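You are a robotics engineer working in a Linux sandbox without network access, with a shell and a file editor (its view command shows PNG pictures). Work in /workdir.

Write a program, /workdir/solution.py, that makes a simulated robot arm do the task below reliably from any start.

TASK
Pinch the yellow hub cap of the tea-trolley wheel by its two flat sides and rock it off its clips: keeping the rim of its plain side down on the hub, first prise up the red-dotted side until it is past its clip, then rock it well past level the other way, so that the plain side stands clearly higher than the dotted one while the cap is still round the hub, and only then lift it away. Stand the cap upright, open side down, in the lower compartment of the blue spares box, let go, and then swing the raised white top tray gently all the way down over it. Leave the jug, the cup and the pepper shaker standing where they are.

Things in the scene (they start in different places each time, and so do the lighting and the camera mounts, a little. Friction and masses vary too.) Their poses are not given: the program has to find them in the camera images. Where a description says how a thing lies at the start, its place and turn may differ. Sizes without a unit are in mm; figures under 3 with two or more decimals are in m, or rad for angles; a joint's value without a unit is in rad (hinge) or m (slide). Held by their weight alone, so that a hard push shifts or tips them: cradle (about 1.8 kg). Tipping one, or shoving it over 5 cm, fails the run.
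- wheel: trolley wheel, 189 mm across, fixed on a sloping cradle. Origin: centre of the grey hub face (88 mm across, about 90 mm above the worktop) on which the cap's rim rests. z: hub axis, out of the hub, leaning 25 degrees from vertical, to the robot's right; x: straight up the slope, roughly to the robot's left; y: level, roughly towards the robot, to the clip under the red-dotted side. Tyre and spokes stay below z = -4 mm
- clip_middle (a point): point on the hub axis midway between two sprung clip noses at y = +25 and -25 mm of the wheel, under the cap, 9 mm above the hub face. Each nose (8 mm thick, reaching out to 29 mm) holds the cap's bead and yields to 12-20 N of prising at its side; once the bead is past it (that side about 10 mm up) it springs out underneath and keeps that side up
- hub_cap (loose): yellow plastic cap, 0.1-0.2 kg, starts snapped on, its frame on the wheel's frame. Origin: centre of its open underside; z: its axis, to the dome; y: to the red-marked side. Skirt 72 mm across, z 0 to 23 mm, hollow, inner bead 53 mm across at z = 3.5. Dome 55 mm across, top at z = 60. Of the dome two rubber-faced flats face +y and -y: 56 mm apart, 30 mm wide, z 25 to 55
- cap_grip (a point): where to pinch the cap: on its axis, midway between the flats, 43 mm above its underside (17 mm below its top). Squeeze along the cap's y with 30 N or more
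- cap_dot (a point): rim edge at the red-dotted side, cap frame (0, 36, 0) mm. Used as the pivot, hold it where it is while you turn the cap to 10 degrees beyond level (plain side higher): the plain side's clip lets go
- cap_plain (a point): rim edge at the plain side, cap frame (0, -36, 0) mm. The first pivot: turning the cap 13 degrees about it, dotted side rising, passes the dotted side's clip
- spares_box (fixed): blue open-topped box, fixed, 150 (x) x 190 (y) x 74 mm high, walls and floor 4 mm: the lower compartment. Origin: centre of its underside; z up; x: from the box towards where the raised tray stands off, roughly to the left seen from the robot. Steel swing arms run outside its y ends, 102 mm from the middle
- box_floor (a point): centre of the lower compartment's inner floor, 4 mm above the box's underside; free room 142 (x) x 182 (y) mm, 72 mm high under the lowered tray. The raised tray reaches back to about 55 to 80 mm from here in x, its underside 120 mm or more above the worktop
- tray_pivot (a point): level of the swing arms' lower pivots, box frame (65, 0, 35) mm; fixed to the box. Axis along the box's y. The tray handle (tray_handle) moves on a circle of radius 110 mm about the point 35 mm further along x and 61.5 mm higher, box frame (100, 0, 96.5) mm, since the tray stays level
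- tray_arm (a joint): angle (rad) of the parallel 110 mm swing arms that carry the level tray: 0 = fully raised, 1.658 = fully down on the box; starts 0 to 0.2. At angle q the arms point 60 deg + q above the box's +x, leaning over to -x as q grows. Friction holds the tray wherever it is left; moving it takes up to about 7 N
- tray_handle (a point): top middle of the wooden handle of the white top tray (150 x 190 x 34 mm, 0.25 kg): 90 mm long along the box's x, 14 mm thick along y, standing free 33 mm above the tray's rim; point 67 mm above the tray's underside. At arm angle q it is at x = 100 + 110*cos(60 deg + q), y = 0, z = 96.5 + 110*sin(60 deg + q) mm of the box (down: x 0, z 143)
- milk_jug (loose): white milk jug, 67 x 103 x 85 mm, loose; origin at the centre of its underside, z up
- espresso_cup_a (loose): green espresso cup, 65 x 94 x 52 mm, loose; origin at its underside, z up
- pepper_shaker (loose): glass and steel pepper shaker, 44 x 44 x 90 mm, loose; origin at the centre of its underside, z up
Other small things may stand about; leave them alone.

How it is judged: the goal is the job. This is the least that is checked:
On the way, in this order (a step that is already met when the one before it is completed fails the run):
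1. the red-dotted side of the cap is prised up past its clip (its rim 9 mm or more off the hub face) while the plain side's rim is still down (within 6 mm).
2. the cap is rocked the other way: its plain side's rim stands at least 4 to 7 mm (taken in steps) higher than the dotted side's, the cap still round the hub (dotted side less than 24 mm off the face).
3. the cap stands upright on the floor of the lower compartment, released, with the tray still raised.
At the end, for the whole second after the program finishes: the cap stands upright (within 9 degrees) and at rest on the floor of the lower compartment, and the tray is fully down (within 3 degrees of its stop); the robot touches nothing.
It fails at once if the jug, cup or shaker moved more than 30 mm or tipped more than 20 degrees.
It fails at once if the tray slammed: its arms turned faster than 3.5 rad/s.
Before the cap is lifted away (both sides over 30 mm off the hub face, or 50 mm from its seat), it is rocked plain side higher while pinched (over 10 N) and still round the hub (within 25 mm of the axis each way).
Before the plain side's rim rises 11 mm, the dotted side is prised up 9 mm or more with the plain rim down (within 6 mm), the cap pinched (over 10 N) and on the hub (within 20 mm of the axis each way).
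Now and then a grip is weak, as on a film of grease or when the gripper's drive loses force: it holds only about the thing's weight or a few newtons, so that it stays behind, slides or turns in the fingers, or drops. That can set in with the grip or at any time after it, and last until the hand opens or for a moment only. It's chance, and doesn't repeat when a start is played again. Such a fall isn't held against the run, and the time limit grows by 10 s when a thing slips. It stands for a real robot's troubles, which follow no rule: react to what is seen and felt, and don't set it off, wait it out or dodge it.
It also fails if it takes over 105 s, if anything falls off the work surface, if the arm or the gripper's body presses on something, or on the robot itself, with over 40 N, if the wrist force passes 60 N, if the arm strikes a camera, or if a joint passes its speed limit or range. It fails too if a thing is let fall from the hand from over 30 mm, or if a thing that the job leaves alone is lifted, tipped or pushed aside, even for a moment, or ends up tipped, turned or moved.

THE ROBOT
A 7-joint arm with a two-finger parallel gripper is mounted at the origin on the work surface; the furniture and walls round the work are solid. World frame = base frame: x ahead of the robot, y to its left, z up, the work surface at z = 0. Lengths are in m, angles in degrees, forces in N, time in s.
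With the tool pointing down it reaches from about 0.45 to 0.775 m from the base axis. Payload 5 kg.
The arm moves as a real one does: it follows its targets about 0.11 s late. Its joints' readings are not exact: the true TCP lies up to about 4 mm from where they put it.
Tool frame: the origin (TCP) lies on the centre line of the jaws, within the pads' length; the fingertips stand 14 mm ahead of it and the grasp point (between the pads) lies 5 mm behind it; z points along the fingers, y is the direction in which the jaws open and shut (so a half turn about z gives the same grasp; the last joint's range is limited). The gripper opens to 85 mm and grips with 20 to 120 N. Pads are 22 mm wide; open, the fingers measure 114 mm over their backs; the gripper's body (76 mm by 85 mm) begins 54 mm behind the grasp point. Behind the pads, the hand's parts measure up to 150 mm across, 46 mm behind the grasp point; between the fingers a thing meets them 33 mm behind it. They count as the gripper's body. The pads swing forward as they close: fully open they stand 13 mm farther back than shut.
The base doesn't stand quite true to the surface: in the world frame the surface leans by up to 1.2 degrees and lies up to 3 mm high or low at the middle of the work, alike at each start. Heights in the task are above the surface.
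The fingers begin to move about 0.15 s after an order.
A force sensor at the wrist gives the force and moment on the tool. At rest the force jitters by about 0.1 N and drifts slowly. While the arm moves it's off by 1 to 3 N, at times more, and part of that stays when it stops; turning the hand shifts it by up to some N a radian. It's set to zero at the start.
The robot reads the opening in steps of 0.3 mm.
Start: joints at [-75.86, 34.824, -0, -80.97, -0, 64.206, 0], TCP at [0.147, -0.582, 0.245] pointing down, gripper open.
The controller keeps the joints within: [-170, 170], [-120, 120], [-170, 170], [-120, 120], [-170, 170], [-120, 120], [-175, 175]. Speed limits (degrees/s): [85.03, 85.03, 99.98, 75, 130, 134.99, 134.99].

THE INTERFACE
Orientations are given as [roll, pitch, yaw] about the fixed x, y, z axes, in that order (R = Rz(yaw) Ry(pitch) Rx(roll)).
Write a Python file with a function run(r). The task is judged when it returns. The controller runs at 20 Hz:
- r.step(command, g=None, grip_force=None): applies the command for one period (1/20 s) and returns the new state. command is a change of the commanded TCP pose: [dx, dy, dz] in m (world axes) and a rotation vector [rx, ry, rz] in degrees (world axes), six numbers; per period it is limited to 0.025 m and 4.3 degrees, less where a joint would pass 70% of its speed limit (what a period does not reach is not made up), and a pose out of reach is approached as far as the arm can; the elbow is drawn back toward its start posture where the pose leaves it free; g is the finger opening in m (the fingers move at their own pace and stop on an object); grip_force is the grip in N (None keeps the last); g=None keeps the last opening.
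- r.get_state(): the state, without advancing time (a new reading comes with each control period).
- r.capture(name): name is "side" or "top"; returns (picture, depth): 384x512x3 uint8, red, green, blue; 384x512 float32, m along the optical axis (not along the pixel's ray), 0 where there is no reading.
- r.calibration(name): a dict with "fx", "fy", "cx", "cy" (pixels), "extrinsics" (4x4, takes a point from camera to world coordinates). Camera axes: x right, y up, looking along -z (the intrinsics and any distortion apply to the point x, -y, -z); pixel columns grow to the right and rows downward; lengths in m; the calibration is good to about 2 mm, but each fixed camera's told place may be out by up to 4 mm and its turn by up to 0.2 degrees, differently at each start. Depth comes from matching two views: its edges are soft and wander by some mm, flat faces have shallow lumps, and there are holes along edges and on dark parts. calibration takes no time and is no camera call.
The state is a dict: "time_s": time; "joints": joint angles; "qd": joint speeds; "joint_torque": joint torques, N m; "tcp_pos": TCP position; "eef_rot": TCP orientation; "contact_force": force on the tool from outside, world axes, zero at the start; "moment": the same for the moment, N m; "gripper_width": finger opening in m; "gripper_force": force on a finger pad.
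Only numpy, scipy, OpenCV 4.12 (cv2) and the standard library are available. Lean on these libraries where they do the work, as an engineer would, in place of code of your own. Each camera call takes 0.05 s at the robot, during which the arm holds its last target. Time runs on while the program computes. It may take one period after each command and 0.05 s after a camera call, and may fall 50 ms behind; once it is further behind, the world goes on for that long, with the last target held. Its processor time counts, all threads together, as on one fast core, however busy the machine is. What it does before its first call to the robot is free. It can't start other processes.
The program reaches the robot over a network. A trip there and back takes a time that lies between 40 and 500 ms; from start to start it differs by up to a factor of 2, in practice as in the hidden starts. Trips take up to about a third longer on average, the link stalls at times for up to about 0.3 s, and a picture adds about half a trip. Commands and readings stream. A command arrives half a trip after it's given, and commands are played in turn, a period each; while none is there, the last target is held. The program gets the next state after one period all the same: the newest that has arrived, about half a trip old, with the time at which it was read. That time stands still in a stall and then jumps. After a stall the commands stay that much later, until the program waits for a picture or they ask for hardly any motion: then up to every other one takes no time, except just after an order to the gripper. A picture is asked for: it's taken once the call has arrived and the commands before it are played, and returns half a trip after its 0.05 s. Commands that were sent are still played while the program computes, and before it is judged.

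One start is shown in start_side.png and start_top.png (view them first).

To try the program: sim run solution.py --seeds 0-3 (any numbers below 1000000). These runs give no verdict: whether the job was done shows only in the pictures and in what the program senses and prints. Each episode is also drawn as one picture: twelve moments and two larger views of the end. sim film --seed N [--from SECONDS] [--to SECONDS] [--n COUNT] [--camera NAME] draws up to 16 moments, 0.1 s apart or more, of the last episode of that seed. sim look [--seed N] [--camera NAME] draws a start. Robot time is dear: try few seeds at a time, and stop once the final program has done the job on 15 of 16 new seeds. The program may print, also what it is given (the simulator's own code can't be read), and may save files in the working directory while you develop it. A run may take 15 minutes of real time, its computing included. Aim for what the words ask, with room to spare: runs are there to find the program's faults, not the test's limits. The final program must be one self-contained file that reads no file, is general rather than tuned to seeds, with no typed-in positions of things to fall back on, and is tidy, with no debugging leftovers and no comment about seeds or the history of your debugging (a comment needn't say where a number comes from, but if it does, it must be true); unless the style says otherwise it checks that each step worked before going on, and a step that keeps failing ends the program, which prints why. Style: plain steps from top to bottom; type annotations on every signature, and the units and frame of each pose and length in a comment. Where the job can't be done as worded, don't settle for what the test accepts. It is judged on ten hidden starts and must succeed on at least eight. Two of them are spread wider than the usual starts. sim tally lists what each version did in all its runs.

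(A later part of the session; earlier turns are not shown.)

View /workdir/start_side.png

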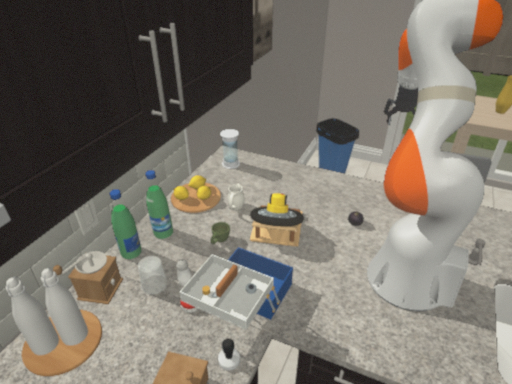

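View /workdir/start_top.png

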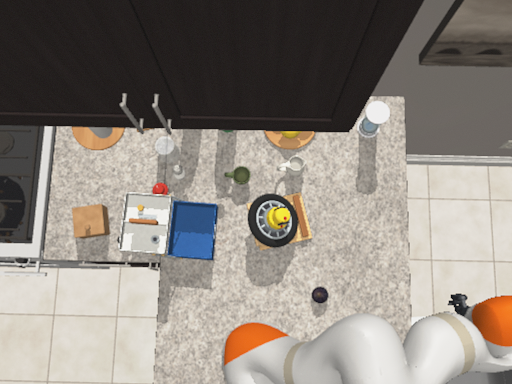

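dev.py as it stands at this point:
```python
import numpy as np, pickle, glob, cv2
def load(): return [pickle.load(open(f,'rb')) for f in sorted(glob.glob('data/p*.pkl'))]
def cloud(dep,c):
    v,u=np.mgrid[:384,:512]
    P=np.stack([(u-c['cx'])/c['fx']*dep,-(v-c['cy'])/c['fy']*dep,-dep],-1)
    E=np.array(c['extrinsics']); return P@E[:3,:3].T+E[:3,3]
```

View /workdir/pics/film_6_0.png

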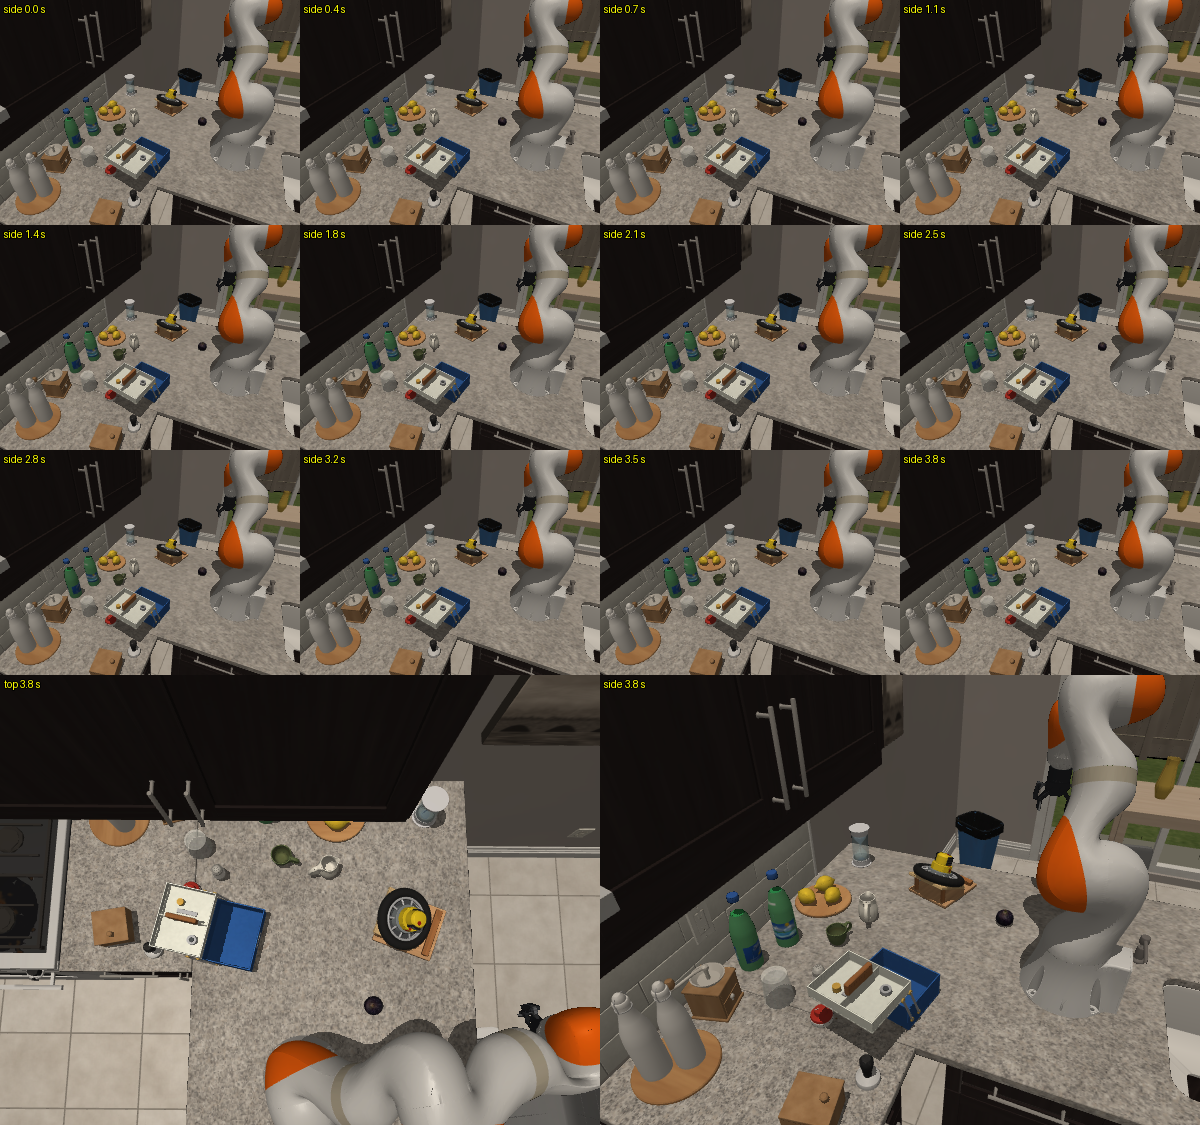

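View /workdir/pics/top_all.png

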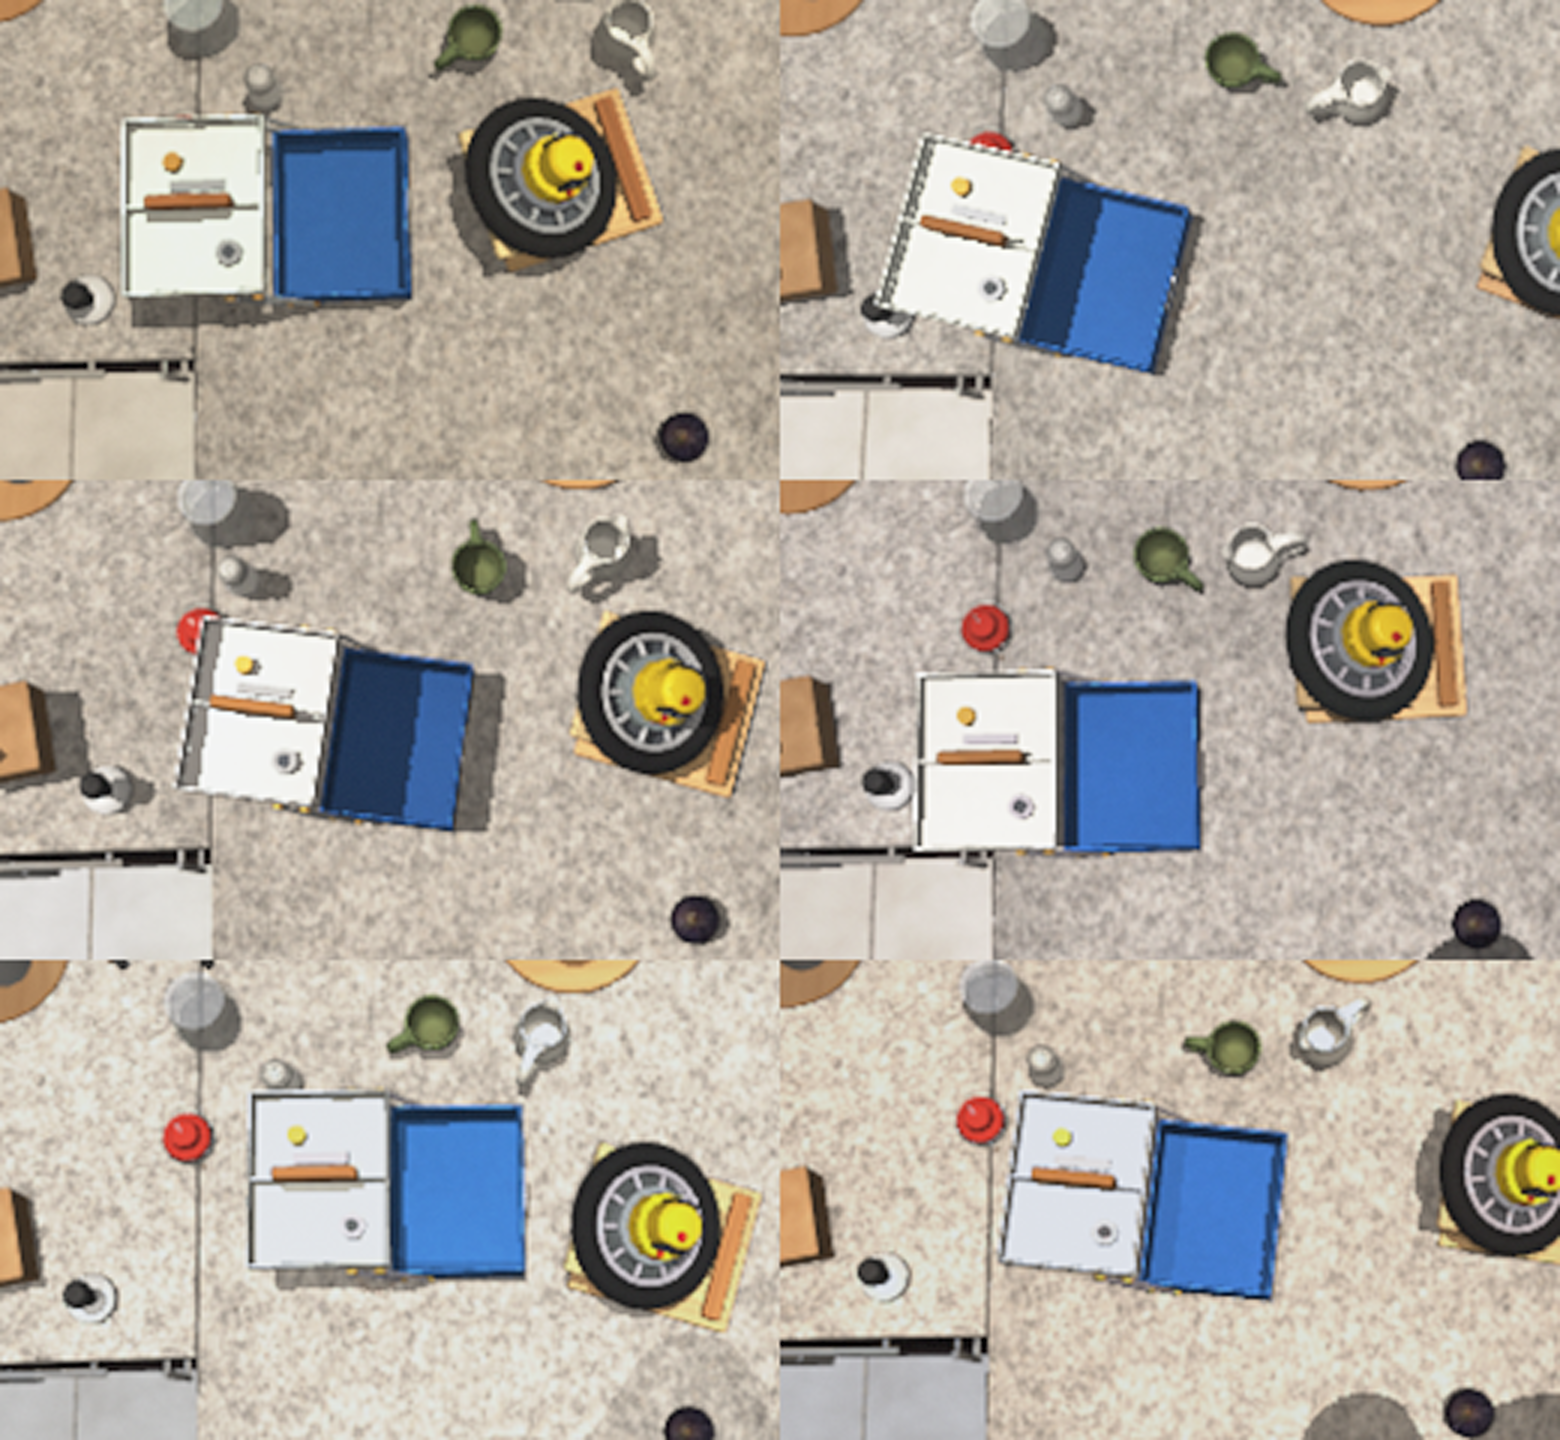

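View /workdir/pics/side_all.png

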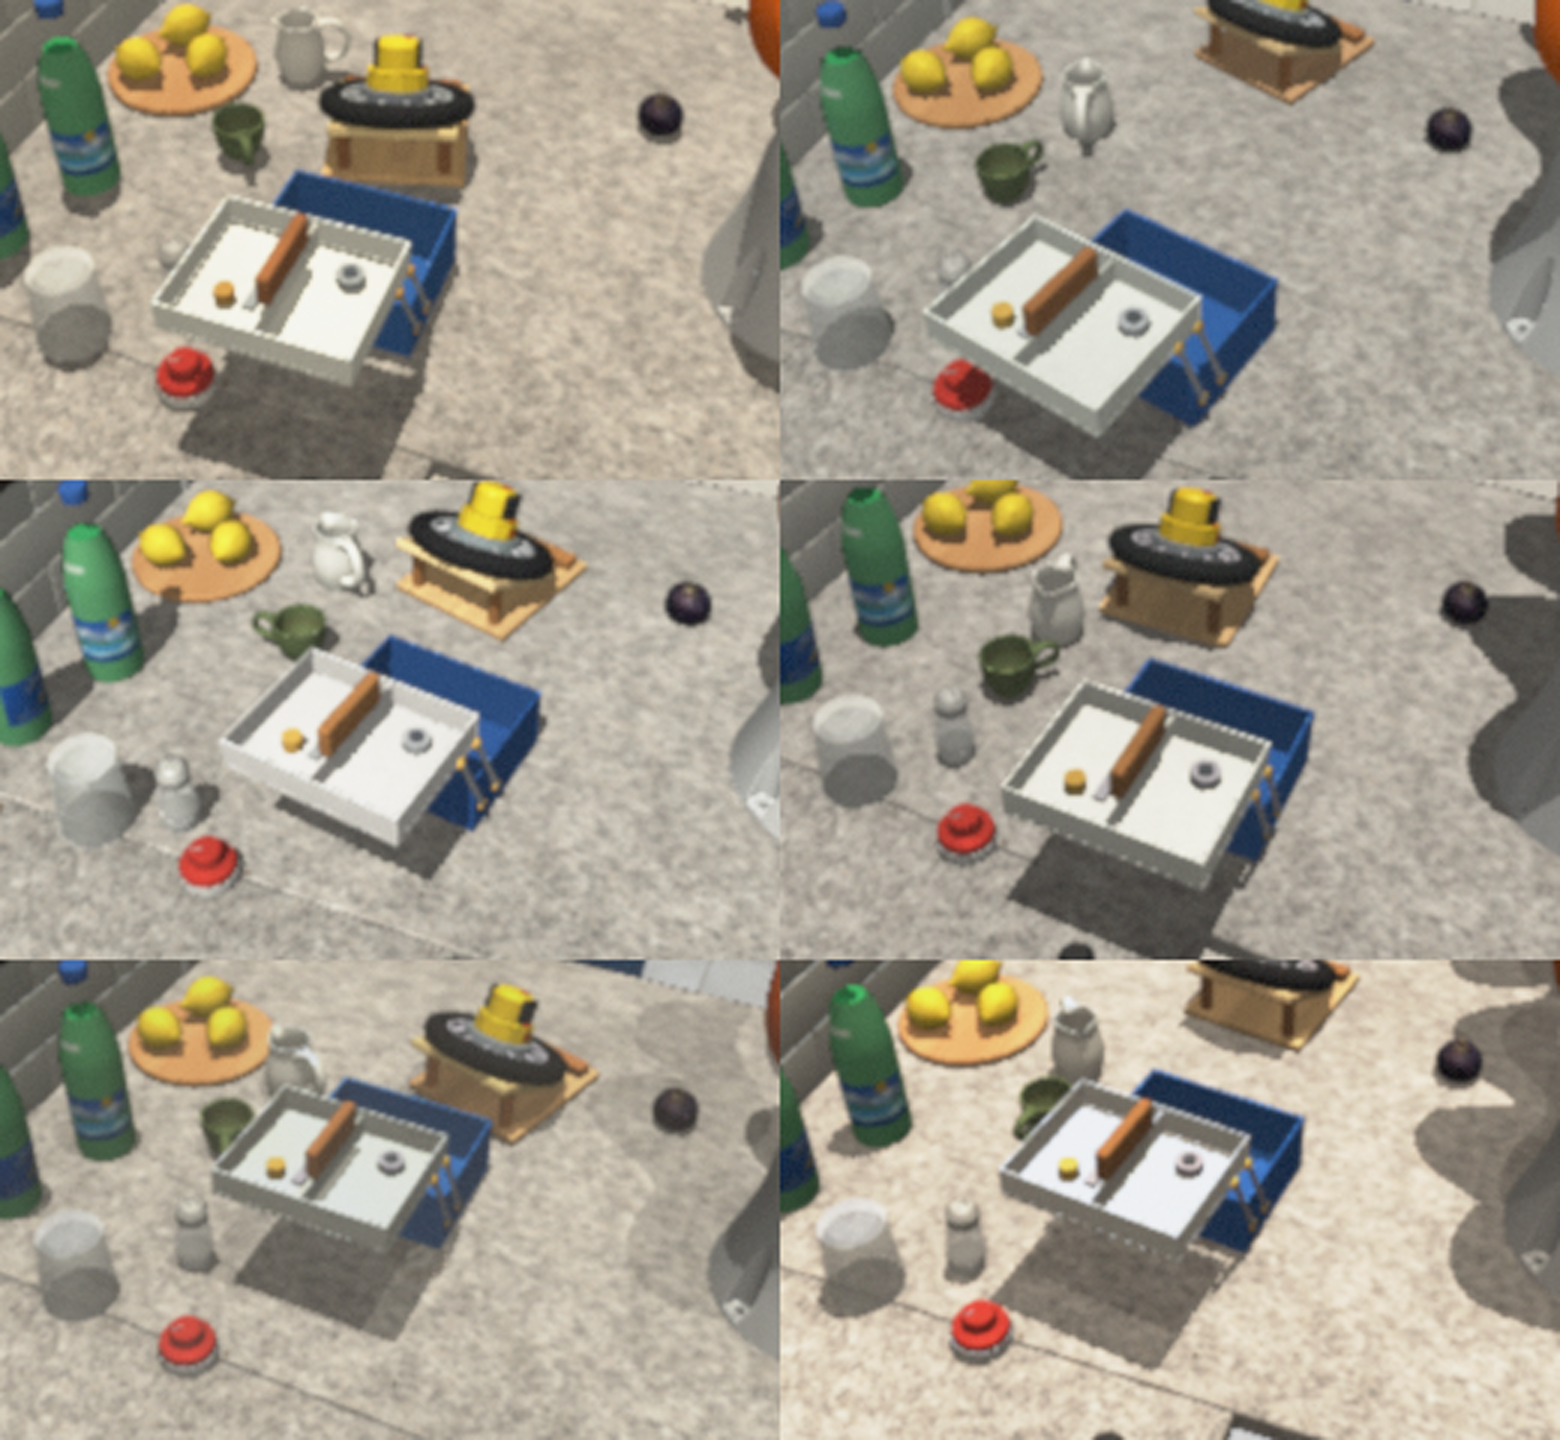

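```bash
cd /workdir; cat > v2.py <<'E'
from dev import *
D=load()
out=[]
for x in D:
    row=[]
    for n in ('top','side'):
        im,dep=x[n][0]; P=cloud(dep,x['cal_'+n])
        hsv=cv2.cvtColor(im,cv2.COLOR_RGB2HSV)
        m=(hsv[...,0]>20)&(hsv[...,0]<34)&(hsv[...,1]>150)&(P[...,2]>0.09)&(P[...,2]<.17)&(dep>0)&(P[...,0]<.75)&(P[...,0]>.3)&(P[...,1]<.15)
        v,u=np.nonzero(m); cu,cv=int(np.median(u)),int(np.median(v))
        print(n,np.median(P[m],0),m.sum(), np.median(hsv[m],0), 'temporal', np.std((x[n][0][1]-x[n][1][1])[m&(x[n][1][1]>0)]))
        sl=(slice(cv-36,cv+44),slice(cu-44,cu+36))
        row.append(cv2.resize(im[sl][...,::-1],None,fx=5,fy=5,interpolation=cv2.INTER_NEAREST))
        z=cv2.applyColorMap(np.clip((P[sl][...,2]+.01)/.17*255,0,255).astype(np.uint8),cv2.COLORMAP_TURBO); z[dep[sl]==0]=0
        row.append(cv2.resize(z,None,fx=5,fy=5,interpolation=cv2.INTER_NEAREST))
    out.append(np.hstack(row))
cv2.imwrite('pics/w.png',np.vstack(out[:4]))
x=D[0];o=[]
for n in ('top','side'):
    im,dep=x[n][0]; P=cloud(dep,x['cal_'+n])
    z=cv2.applyColorMap(np.clip((P[...,2]+.03)/.25*255,0,255).astype(np.uint8),cv2.COLORMAP_TURBO); z[dep==0]=0
    o.append(cv2.resize(z,None,fx=2,fy=2,interpolation=cv2.INTER_NEAREST))
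cv2.imwrite('pics/z.png',np.vstack(o))
E
python3 v2.py
```

View /workdir/pics/w.png

View /workdir/pics/z.png

```text
top [ 0.50374847 -0.06356622  0.12868072] 369 [ 25. 200. 219.] temporal 0.0067486754
side [ 0.50341692 -0.059953    0.12311033] 259 [ 24. 197. 198.] temporal 0.0046326593
top [ 0.46626768 -0.31313399  0.12737246] 358 [ 25. 197. 221.] temporal 0.005757413
side [ 0.46048946 -0.29787967  0.11021234] 188 [ 25. 194. 200.] temporal 0.0055188364
top [ 0.46550706 -0.17789845  0.13059864] 343 [ 24. 202. 217.] temporal 0.0071216603
side [ 0.46507774 -0.15952336  0.11702167] 234 [ 26. 195. 232.] temporal 0.0048608156
top [ 0.53385787 -0.09828466  0.12981915] 331 [ 23. 199. 207.] temporal 0.0069250627
side [ 0.52943409 -0.08870055  0.12456768] 249 [ 23. 194. 171.] temporal 0.005128438
top [ 0.428172   -0.17970021  0.12302544] 355 [ 28. 197. 218.] temporal 0.0057698092
side [ 0.43316776 -0.16591401  0.11819072] 205 [ 24. 180. 191.] temporal 0.006921833
top [ 0.4733343  -0.27417585  0.12368583] 359 [ 28. 197. 198.] temporal 0.0073947287
side [ 0.47218608 -0.26096215  0.12097248] 215 [ 23. 198. 182.] temporal 0.0053233216
```

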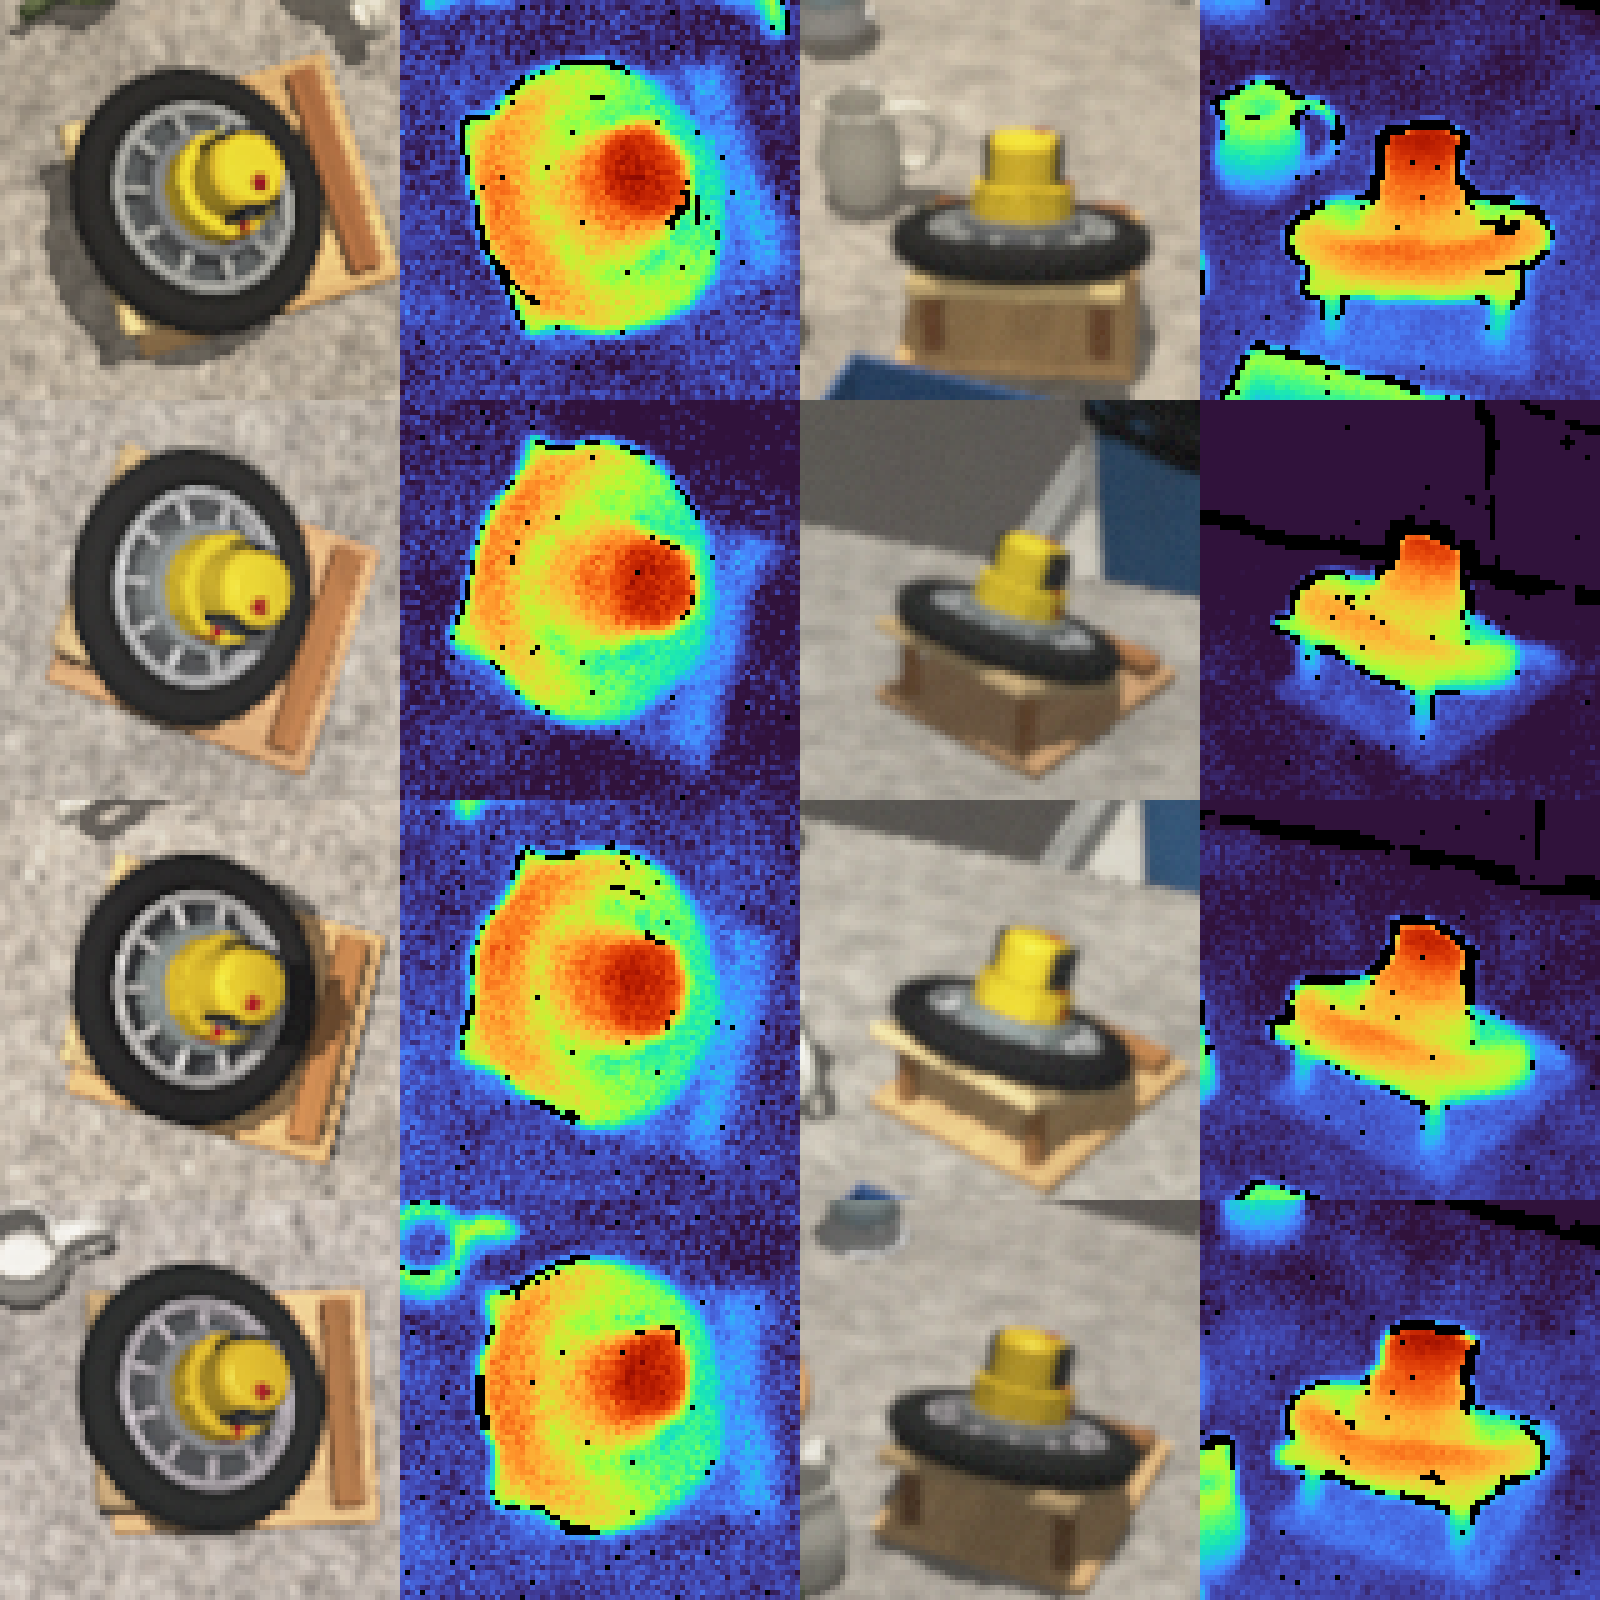

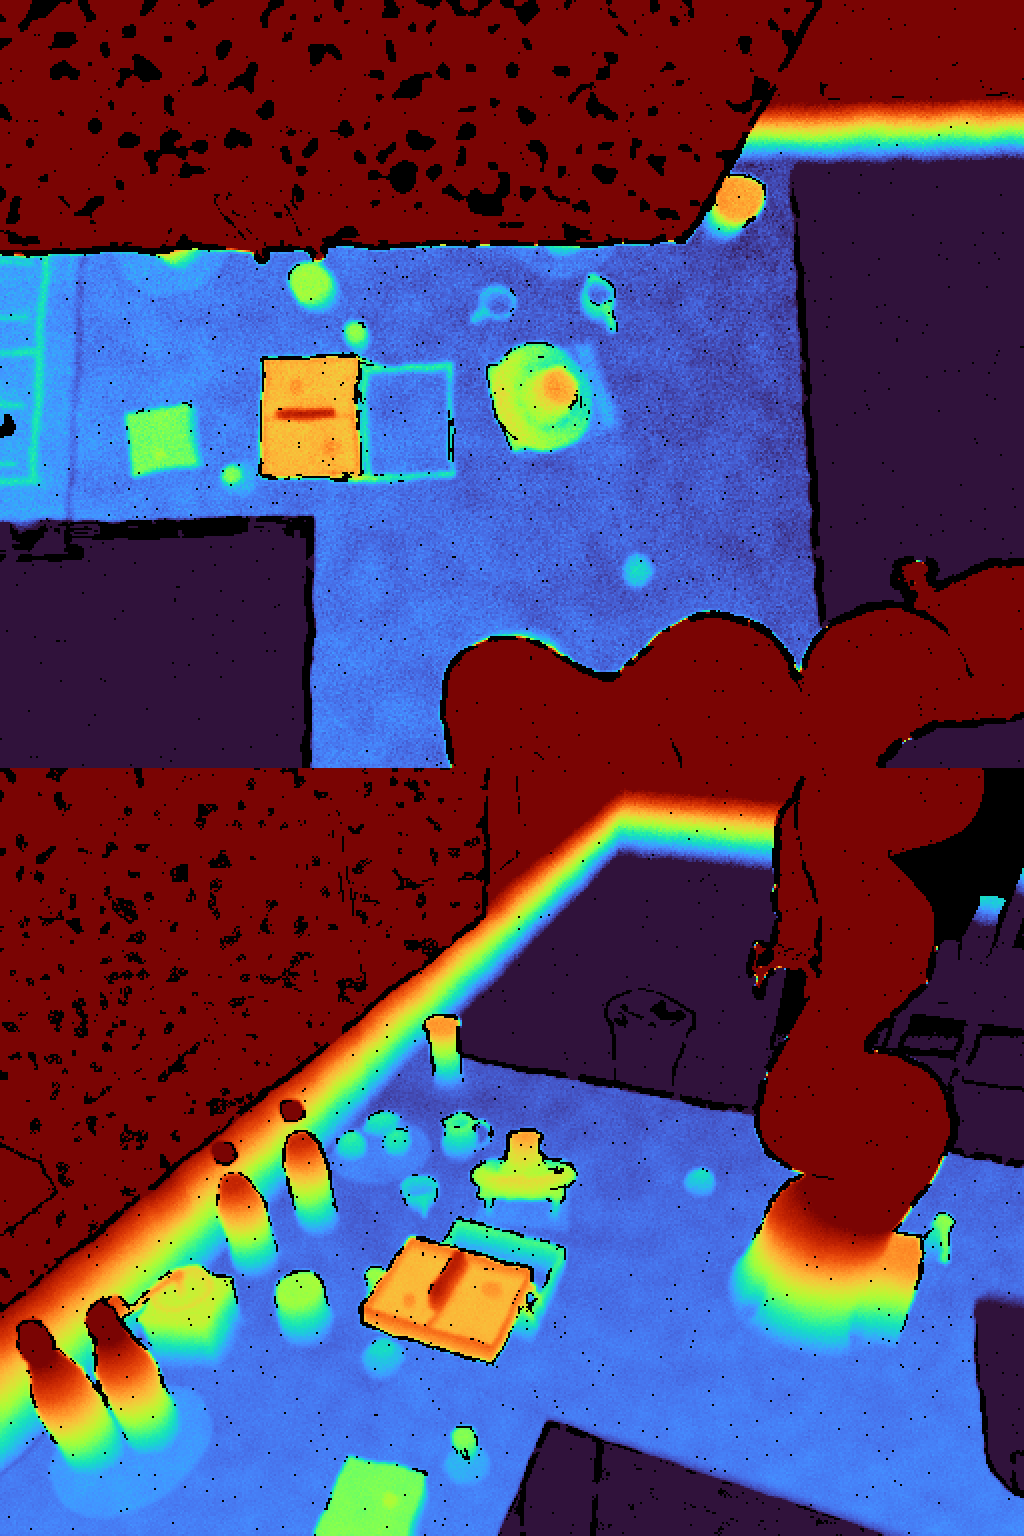

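```bash
cd /workdir; cat > v3.py <<'E'
from dev import *
D=load()
np.set_printoptions(precision=4,suppress=True)
for x in D:
    for n in ('top','side'):
        im,dep=x[n][0]; P=cloud(dep,x['cal_'+n])
        m=(dep>0)&(abs(P[...,2])<.03)&(P[...,0]>.2)&(P[...,0]<.75)&(abs(P[...,1])<.42)
        p=P[m]; A=np.c_[p[:,0]-.48,p[:,1],np.ones(len(p))]; k=np.ones(len(p),bool)
        for t in (.015,.01,.008,.008):
            c=np.linalg.lstsq(A[k],p[k,2],rcond=None)[0]; k=abs(A@c-p[:,2])<t
        print(n,c,np.std((A@c-p[:,2])[k]),k.sum(),end=' | ')
    print()
x=D[0];im,dep=x['side'][0];P=cloud(dep,x['cal_side'])
m=(dep>0)&(P[...,2]>.3)&(P[...,0]>.5)&(P[...,0]<1.2)&(abs(P[...,1])<.6)
p=P[m]
for z in np.arange(.3,1,.05):
    k=(p[:,2]>z)&(p[:,2]<z+.05)
    if k.any():print(round(z,2),np.percentile(p[k,0],[.5,10,50]),np.percentile(p[k,1],[1,99]))
for x in D:
  for n in ('top','side'):
    im,dep=x[n][0]; P=cloud(dep,x['cal_'+n]);hsv=cv2.cvtColor(im,cv2.COLOR_RGB2HSV)
    m=(dep>0)&(P[...,2]>.17)&(P[...,2]<.23)&(abs(P[...,0]-.47)<.15)&(P[...,1]>.15)&(P[...,1]<.5)&(hsv[...,1]>110)&(hsv[...,0]<20)
    b=(dep>0)&(P[...,2]>-.01)&(abs(P[...,0]-.47)<.2)&(abs(P[...,1]-.2)<.25)&(hsv[...,1]>110)&(abs(hsv[...,0]-108.)<15)
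    print(n,m.sum(),np.percentile(hsv[m],[10,50,90],axis=0).ravel(),b.sum(),np.percentile(hsv[b],[5,50,95],axis=0).ravel())
x=D[2];o=[]
for n,(a,b,c,d) in (('top',(175,275,105,235)),('side',(215,315,195,325))):
    o.append(cv2.resize(x[n][0][0][a:b,c:d,::-1],None,fx=7,fy=7,interpolation=cv2.INTER_NEAREST))
cv2.imwrite('pics/b.png',np.hstack(o))
E
python3 v3.py
```

View /workdir/pics/b.png

```text
top [-0.0067  0.0185 -0.0004] 0.003895685888343823 24987 | side [-0.0072  0.0138  0.0015] 0.0027244928613015876 16926 | 
top [-0.0076  0.0179 -0.0016] 0.003887707867290809 25088 | side [-0.0085  0.0158 -0.0049] 0.0026315405936998063 17097 | 
top [-0.0046  0.0183  0.0035] 0.003926571391633528 23133 | side [-0.0016  0.0182 -0.0001] 0.00272487318783675 17288 | 
top [-0.0065  0.0144  0.0016] 0.003901585364807561 23833 | side [-0.0041  0.0109  0.0018] 0.002656091324161178 16346 | 
top [-0.0089  0.0161 -0.0041] 0.0038974554101654335 24373 | side [-0.0079  0.018  -0.0033] 0.00261707163987726 17930 | 
top [-0.0058  0.0178  0.0012] 0.003919776800339042 23239 | side [-0.0051  0.0159  0.0021] 0.002487045987385235 18536 | 
0.3 [0.7814 0.7859 0.8052] [-0.4553  0.4573]
0.35 [0.7461 0.7461 0.7622] [-0.2767  0.2958]
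0.4 [0.6855 0.6933 0.7042] [-0.251   0.5657]
0.45 [0.6445 0.6462 0.6483] [-0.2178  0.596 ]
0.5 [0.6313 0.6367 0.6401] [-0.1954  0.5968]
0.55 [0.6073 0.6362 0.6392] [-0.205   0.5959]
0.6 [0.6067 0.6381 0.6472] [-0.2048  0.5962]
0.65 [0.6064 0.6386 0.6473] [-0.2103  0.5969]
0.7 [0.6071 0.6382 0.6477] [-0.1174  0.5965]
0.75 [0.637  0.64   0.6484] [0.1236 0.5872]
0.8 [0.6461 0.6475 0.649 ] [0.3501 0.5663]
top 121 [ 12. 142.  91.  12. 159. 175.  13. 166. 187.] 2471 [107. 144.  66. 107. 162. 162. 108. 165. 167.]
side 204 [ 12.  127.3  90.   12.  146.  127.   13.  156.  197.7] 1002 [106.   125.    81.   107.   149.    95.   108.   161.   140.95]
top 95 [ 13.  145.  146.   13.  149.  181.   13.  157.2 190. ] 2468 [107. 147.  76. 108. 166. 185. 108. 170. 196.]
side 255 [ 13. 125.  86.  13. 135. 102.  14. 144. 168.] 1484 [106. 130.  80. 108. 157.  99. 109. 169. 164.]
top 114 [ 13.  136.6 126.3  14.  155.  202.5  14.  163.  219. ] 2389 [107. 142.  56. 108. 157.  88. 109. 169. 168.]
side 198 [ 14.  126.7  94.   14.  140.  137.   15.  147.  198. ] 1148 [107. 126.  74. 108. 160. 122. 110. 170. 153.]
top 104 [ 13.  134.3 101.3  13.  148.  173.   14.  154.7 184. ] 2414 [108. 147.  65. 108. 171. 192. 109. 174. 198.]
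side 194 [ 13.  121.   75.   14.  138.  128.   15.  146.  170.7] 984 [106.   127.    74.   108.   152.    77.   109.   168.85 142.  ]
top 117 [ 13.  135.6  77.2  13.  152.  205.   14.  157.8 218. ] 2335 [106. 153.  65. 107. 170. 213. 107. 173. 218.]
side 78 [ 13.  115.7 119.7  13.  132.  172.   14.  138.  189.3] 78 [106.85 112.85 109.55 108.   130.   139.   109.   146.   177.15]
top 115 [ 13.  142.4  98.6  13.  160.  192.   14.  169.  205. ] 2328 [107.   152.    54.35 108.   170.   205.   108.   173.   211.  ]
side 187 [ 12. 129.  73.  13. 149. 106.  14. 158. 213.] 896 [106.   126.    68.   108.   151.    73.   109.25 171.   168.25]
```

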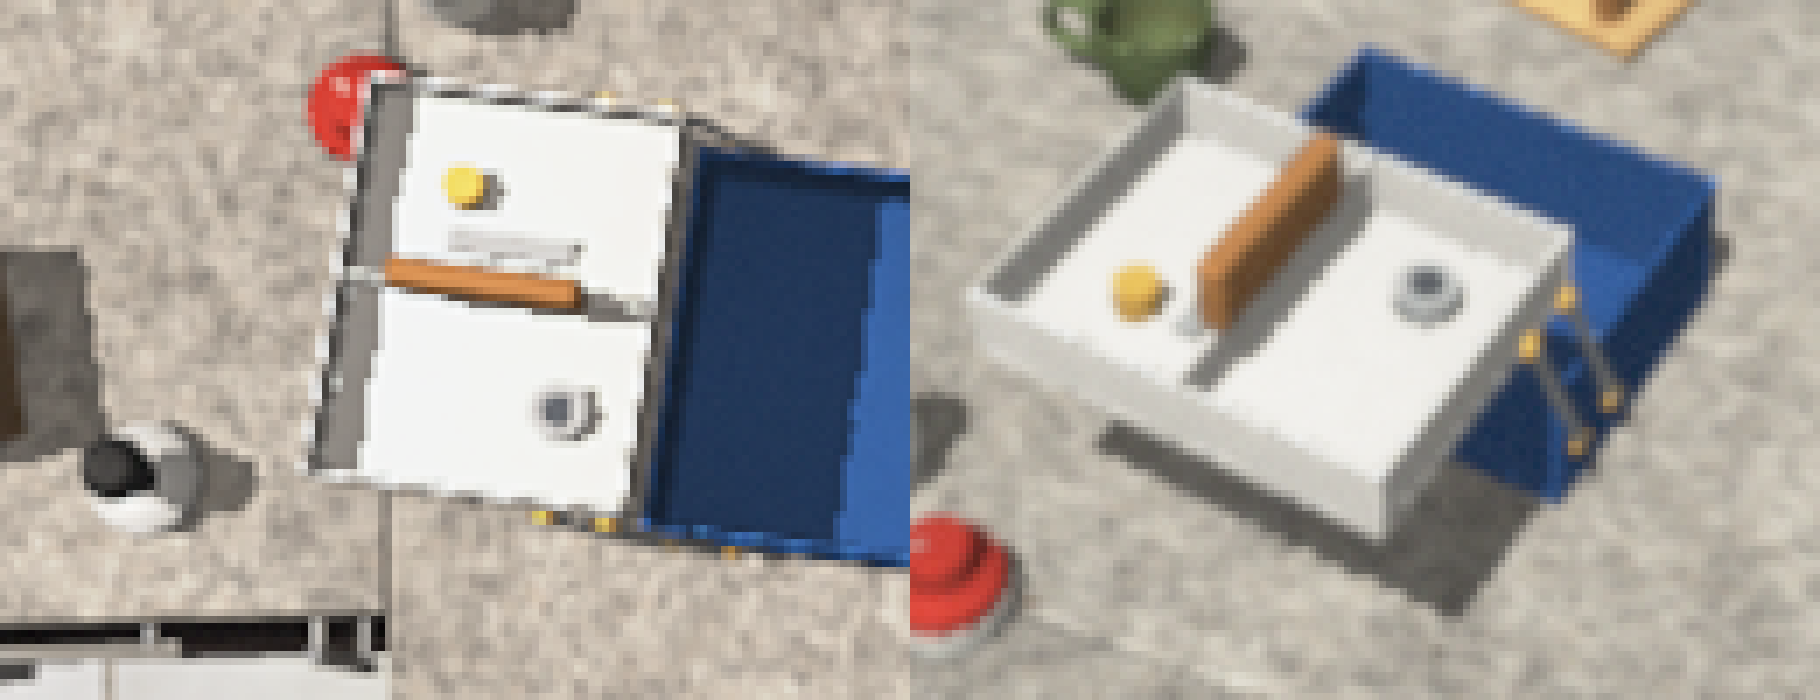

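```bash
cd /workdir; cat > perc.py <<'E'
from dataclasses import dataclass
from typing import Any, Callable
import cv2, numpy as np
from scipy.optimize import least_squares
from scipy.spatial.transform import Rotation as Rot
Array=np.ndarray
X,Y,Z=np.eye(3)
def frame(rot=np.eye(3),pos=(0,0,0)):
    T=np.eye(4);T[:3,:3]=rot;T[:3,3]=pos;return T
def shift(x=0,y=0,z=0): return frame(pos=(x,y,z))
def turn(axis,deg): return frame(Rot.from_rotvec(axis*deg,degrees=True).as_matrix())
def local(T,p): return (p-T[:3,3])@T[:3,:3]
inv=np.linalg.inv
@dataclass
class View:
    rgb:Array;hsv:Array;eye:Array;cal:dict;points:Array
    def rays(s,px):
        c=s.cal;d=np.c_[(px[:,0]-c['cx'])/c['fx'],(c['cy']-px[:,1])/c['fy'],-np.ones(len(px))]@s.eye[:3,:3].T
        return d/np.linalg.norm(d,axis=1,keepdims=True)
    def pixel(s,p):
        c=s.cal;q=local(s.eye,p);return np.stack([c['cx']-c['fx']*q[...,0]/q[...,2],c['cy']+c['fy']*q[...,1]/q[...,2]],-1)
def mkview(shots,cal):
    rgb=np.mean([s[0] for s in shots],0).astype(np.float32)
    dep=np.stack([s[1] for s in shots]);n=(dep>0).sum(0);dep=np.where(n>0,dep.sum(0)/np.maximum(n,1),np.nan)
    v,u=np.mgrid[:384,:512];E=np.array(cal['extrinsics'])
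    P=np.stack([(u-cal['cx'])/cal['fx']*dep,(cal['cy']-v)/cal['fy']*dep,-dep],-1)@E[:3,:3].T+E[:3,3]
    return View(rgb,cv2.cvtColor(rgb,cv2.COLOR_RGB2HSV),E,cal,P)
def plane(v):
    p=v.points.reshape(-1,3);rad=np.hypot(p[:,0],p[:,1]);p=p[(abs(p[:,2])<.03)&(p[:,0]>.2)&(rad<.775)&(abs(p[:,1])<.42)]
    A=np.c_[p[:,:2],np.ones(len(p))];k=np.ones(len(p),bool)
    for t in (.015,.01,.008,.008):
        c=np.linalg.lstsq(A[k],p[k,2],rcond=None)[0];k=abs(A@c-p[:,2])<t
    n=np.array([-c[0],-c[1],1]);n/=np.linalg.norm(n)
    return frame(Rot.align_vectors([n],[Z])[0].as_matrix(),(0,0,c[2]))
def box_d(p,size,z0):
    q=abs(p-(0,0,z0+size[2]/2))-np.array(size)/2
    return np.linalg.norm(np.maximum(q,0),axis=-1)+np.minimum(q.max(-1),0)
def cyl_d(p,r,z0,z1):
    a=np.hypot(p[...,0],p[...,1])-r;b=abs(p[...,2]-(z0+z1)/2)-(z1-z0)/2
    return np.hypot(np.maximum(a,0),np.maximum(b,0))+np.minimum(np.maximum(a,b),0)
def cap_d(p): return np.minimum(cyl_d(p,.036,0,.023),cyl_d(p,.0275,0,.060))
def graze(shape,T,eye,rays,reach):
    o=local(T,eye[:3,3]);d=rays@T[:3,:3];t=-(d@o)
    for half in (reach,reach/8):
        ts=t[:,None]+np.linspace(-half,half,17);s=shape(o+d[:,None]*ts[...,None]);t=ts[np.arange(len(t)),s.argmin(1)]
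    return s.min(1)
def outline(score,mask,n=120):
    """subpixel outer contour where score falls to half its local value"""
    x,y,w,h=cv2.boundingRect(mask.astype(np.uint8));x0,y0=max(x-4,0),max(y-4,0);sl=np.s_[y0:y+h+4,x0:x+w+4]
    s=score[sl].astype(np.float32);k=np.ones((3,3),np.uint8);m=mask[sl].astype(np.uint8)
    near=cv2.dilate(m,k)
    hi=cv2.dilate(np.where(m>0,s,-1e3).astype(np.float32),np.ones((5,5),np.uint8))
    f=np.where(near>0,s/np.maximum(hi,1),0).astype(np.float32)
    big=cv2.resize(f,None,fx=6,fy=6,interpolation=cv2.INTER_LINEAR)>.5
    c=max(cv2.findContours(big.astype(np.uint8),cv2.RETR_EXTERNAL,cv2.CHAIN_APPROX_NONE)[0],key=len)[:,0]
    return (c[::max(len(c)//n,1)]+.5)/6-.5+(x0,y0)
def blobs(mask,least):
    n,lab,st,_=cv2.connectedComponentsWithStats(mask.astype(np.uint8))
    return [lab==i for i in np.argsort(-st[:,4]) if i and st[i,4]>=least]
def hue(v,a,b,s): return (v.hsv[...,0]>a)&(v.hsv[...,0]<b)&(v.hsv[...,1]>s)&(v.hsv[...,2]>30)
def near(v,p,rad):
    c=v.pixel(p);rr=rad*v.cal['fx']/np.linalg.norm(p-v.eye[:3,3]);vv,uu=np.ogrid[:384,:512]
    return (uu-c[0])**2+(vv-c[1])**2<rr**2
E
cat > t1.py <<'E'
from dev import load
from perc import *
import time
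np.set_printoptions(precision=4,suppress=True,linewidth=150)
tiles=[];S=[]
def wheel(T,x,y,yaw,h=.09): return T@shift(x,y,h)@turn(Z,90+yaw)@turn(Y,-25)
for x in load():
    V=[mkview(x[n][:2],x['cal_'+n]) for n in ('top','side')];T=[plane(v) for v in V]
    p=local(T[0],V[0].points)
    m=blobs(hue(V[0],40,66,.55)&(p[...,2]>.085)&(p[...,2]<.18),100)[0]
    c=np.nanmedian(p[m],0);cw=np.nanmedian(V[0].points[m],0)
    O=[]
    for v,t in zip(V,T):
        m=blobs(hue(v,40,66,.5)&near(v,cw,.06),50)[0]
        oc=outline(v.rgb[...,1]-v.rgb[...,2],m,60)
        w=(wheel(t,c[0],c[1]+.017,0)@[0,0,-.015,1])[:3]
        val=v.rgb.max(-1);reg=near(v,w,.115)
        dark=np.percentile(val[reg],10)
        mt=blobs((val<dark+22)&(v.hsv[...,1]<.3)&reg,50)[0]
        ot=outline(dark+70-val,mt,100)
        O.append((oc,ot))
    S.append((V,T,O,c))
def res(q,g,s):
    V,T,O,c=s;out=[]
    for i in (0,1):
        W=wheel(T[i],q[2*i],q[2*i+1],q[4]*100,g[3])
        tyre=lambda p:np.hypot(np.hypot(p[...,0],p[...,1])-g[0],p[...,2]-g[2])-g[1]
        out+=[graze(cap_d,W,V[i].eye,V[i].rays(O[i][0]),.07)-g[4],graze(tyre,W,V[i].eye,V[i].rays(O[i][1]),.1)]
    return np.concatenate(out)
q0=np.concatenate([[s[3][0],s[3][1]+.017]*2+[0] for s in S]);g0=[.08,.0145,-.019,.09,0]
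r=least_squares(lambda a:np.concatenate([res(a[5+5*i:10+5*i],a[:5],s) for i,s in enumerate(S)]),np.r_[g0,q0],loss='soft_l1',f_scale=.001,max_nfev=30)
r=least_squares(lambda a:np.concatenate([res(a[5+5*i:10+5*i],a[:5],s) for i,s in enumerate(S)]),r.x,loss='cauchy',f_scale=.001,max_nfev=30)
print(r.x.reshape(-1,5),np.median(abs(r.fun)))
g=r.x[:5]
for k,s in enumerate(S):
    V,T,O,c=s;q=r.x[5+5*k:10+5*k];row=[]
    e=res(q,g,s);j=0
    for i in (0,1):
        W=wheel(T[i],q[2*i],q[2*i+1],q[4]*100,g[3]);cu,cv=V[i].pixel(W[:3,3]).astype(int)
        im=cv2.resize(V[i].rgb[cv-36:cv+36,cu-36:cu+44,::-1].astype(np.uint8),None,fx=5,fy=5,interpolation=cv2.INTER_CUBIC)
        f=lambda p:tuple(int(a) for a in np.round((p-(cu-36,cv-36)+.5)*5-.5))
        for p in np.vstack(O[i]):
            cv2.circle(im,f(p),1,(0,255,0) if abs(e[j])<.0012 else (0,0,255) if e[j]>0 else (255,0,0),-1);j+=1
        B=T[i]@shift(q[2*i],q[2*i+1],0)@turn(Z,90+q[4]*100)
        cv2.line(im,f(V[i].pixel((B@[-.11,-.1,.02,1])[:3])),f(V[i].pixel((B@[-.11,.1,.02,1])[:3])),(255,255,0))
        row.append(im)
    tiles.append(np.hstack(row))
cv2.imwrite('pics/f.png',np.vstack([np.hstack(tiles[i:i+2]) for i in (0,2,4)]))
E
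time python3 t1.py
```

View /workdir/pics/f.png

```text
[[ 0.0794  0.0127 -0.0176  0.0883 -0.0027]
 [ 0.5025 -0.0552  0.5057 -0.0616  0.1652]
 [ 0.4699 -0.3097  0.4663 -0.3035 -0.1998]
 [ 0.4694 -0.1729  0.4703 -0.1612 -0.1584]
 [ 0.5338 -0.0933  0.5347 -0.0911  0.0319]
 [ 0.431  -0.1734  0.4376 -0.1725 -0.1713]
 [ 0.4754 -0.268   0.4773 -0.266  -0.0983]] 0.0007614728978829418

real	0m7.474s
user	0m22.309s
sys	0m0.148s
```

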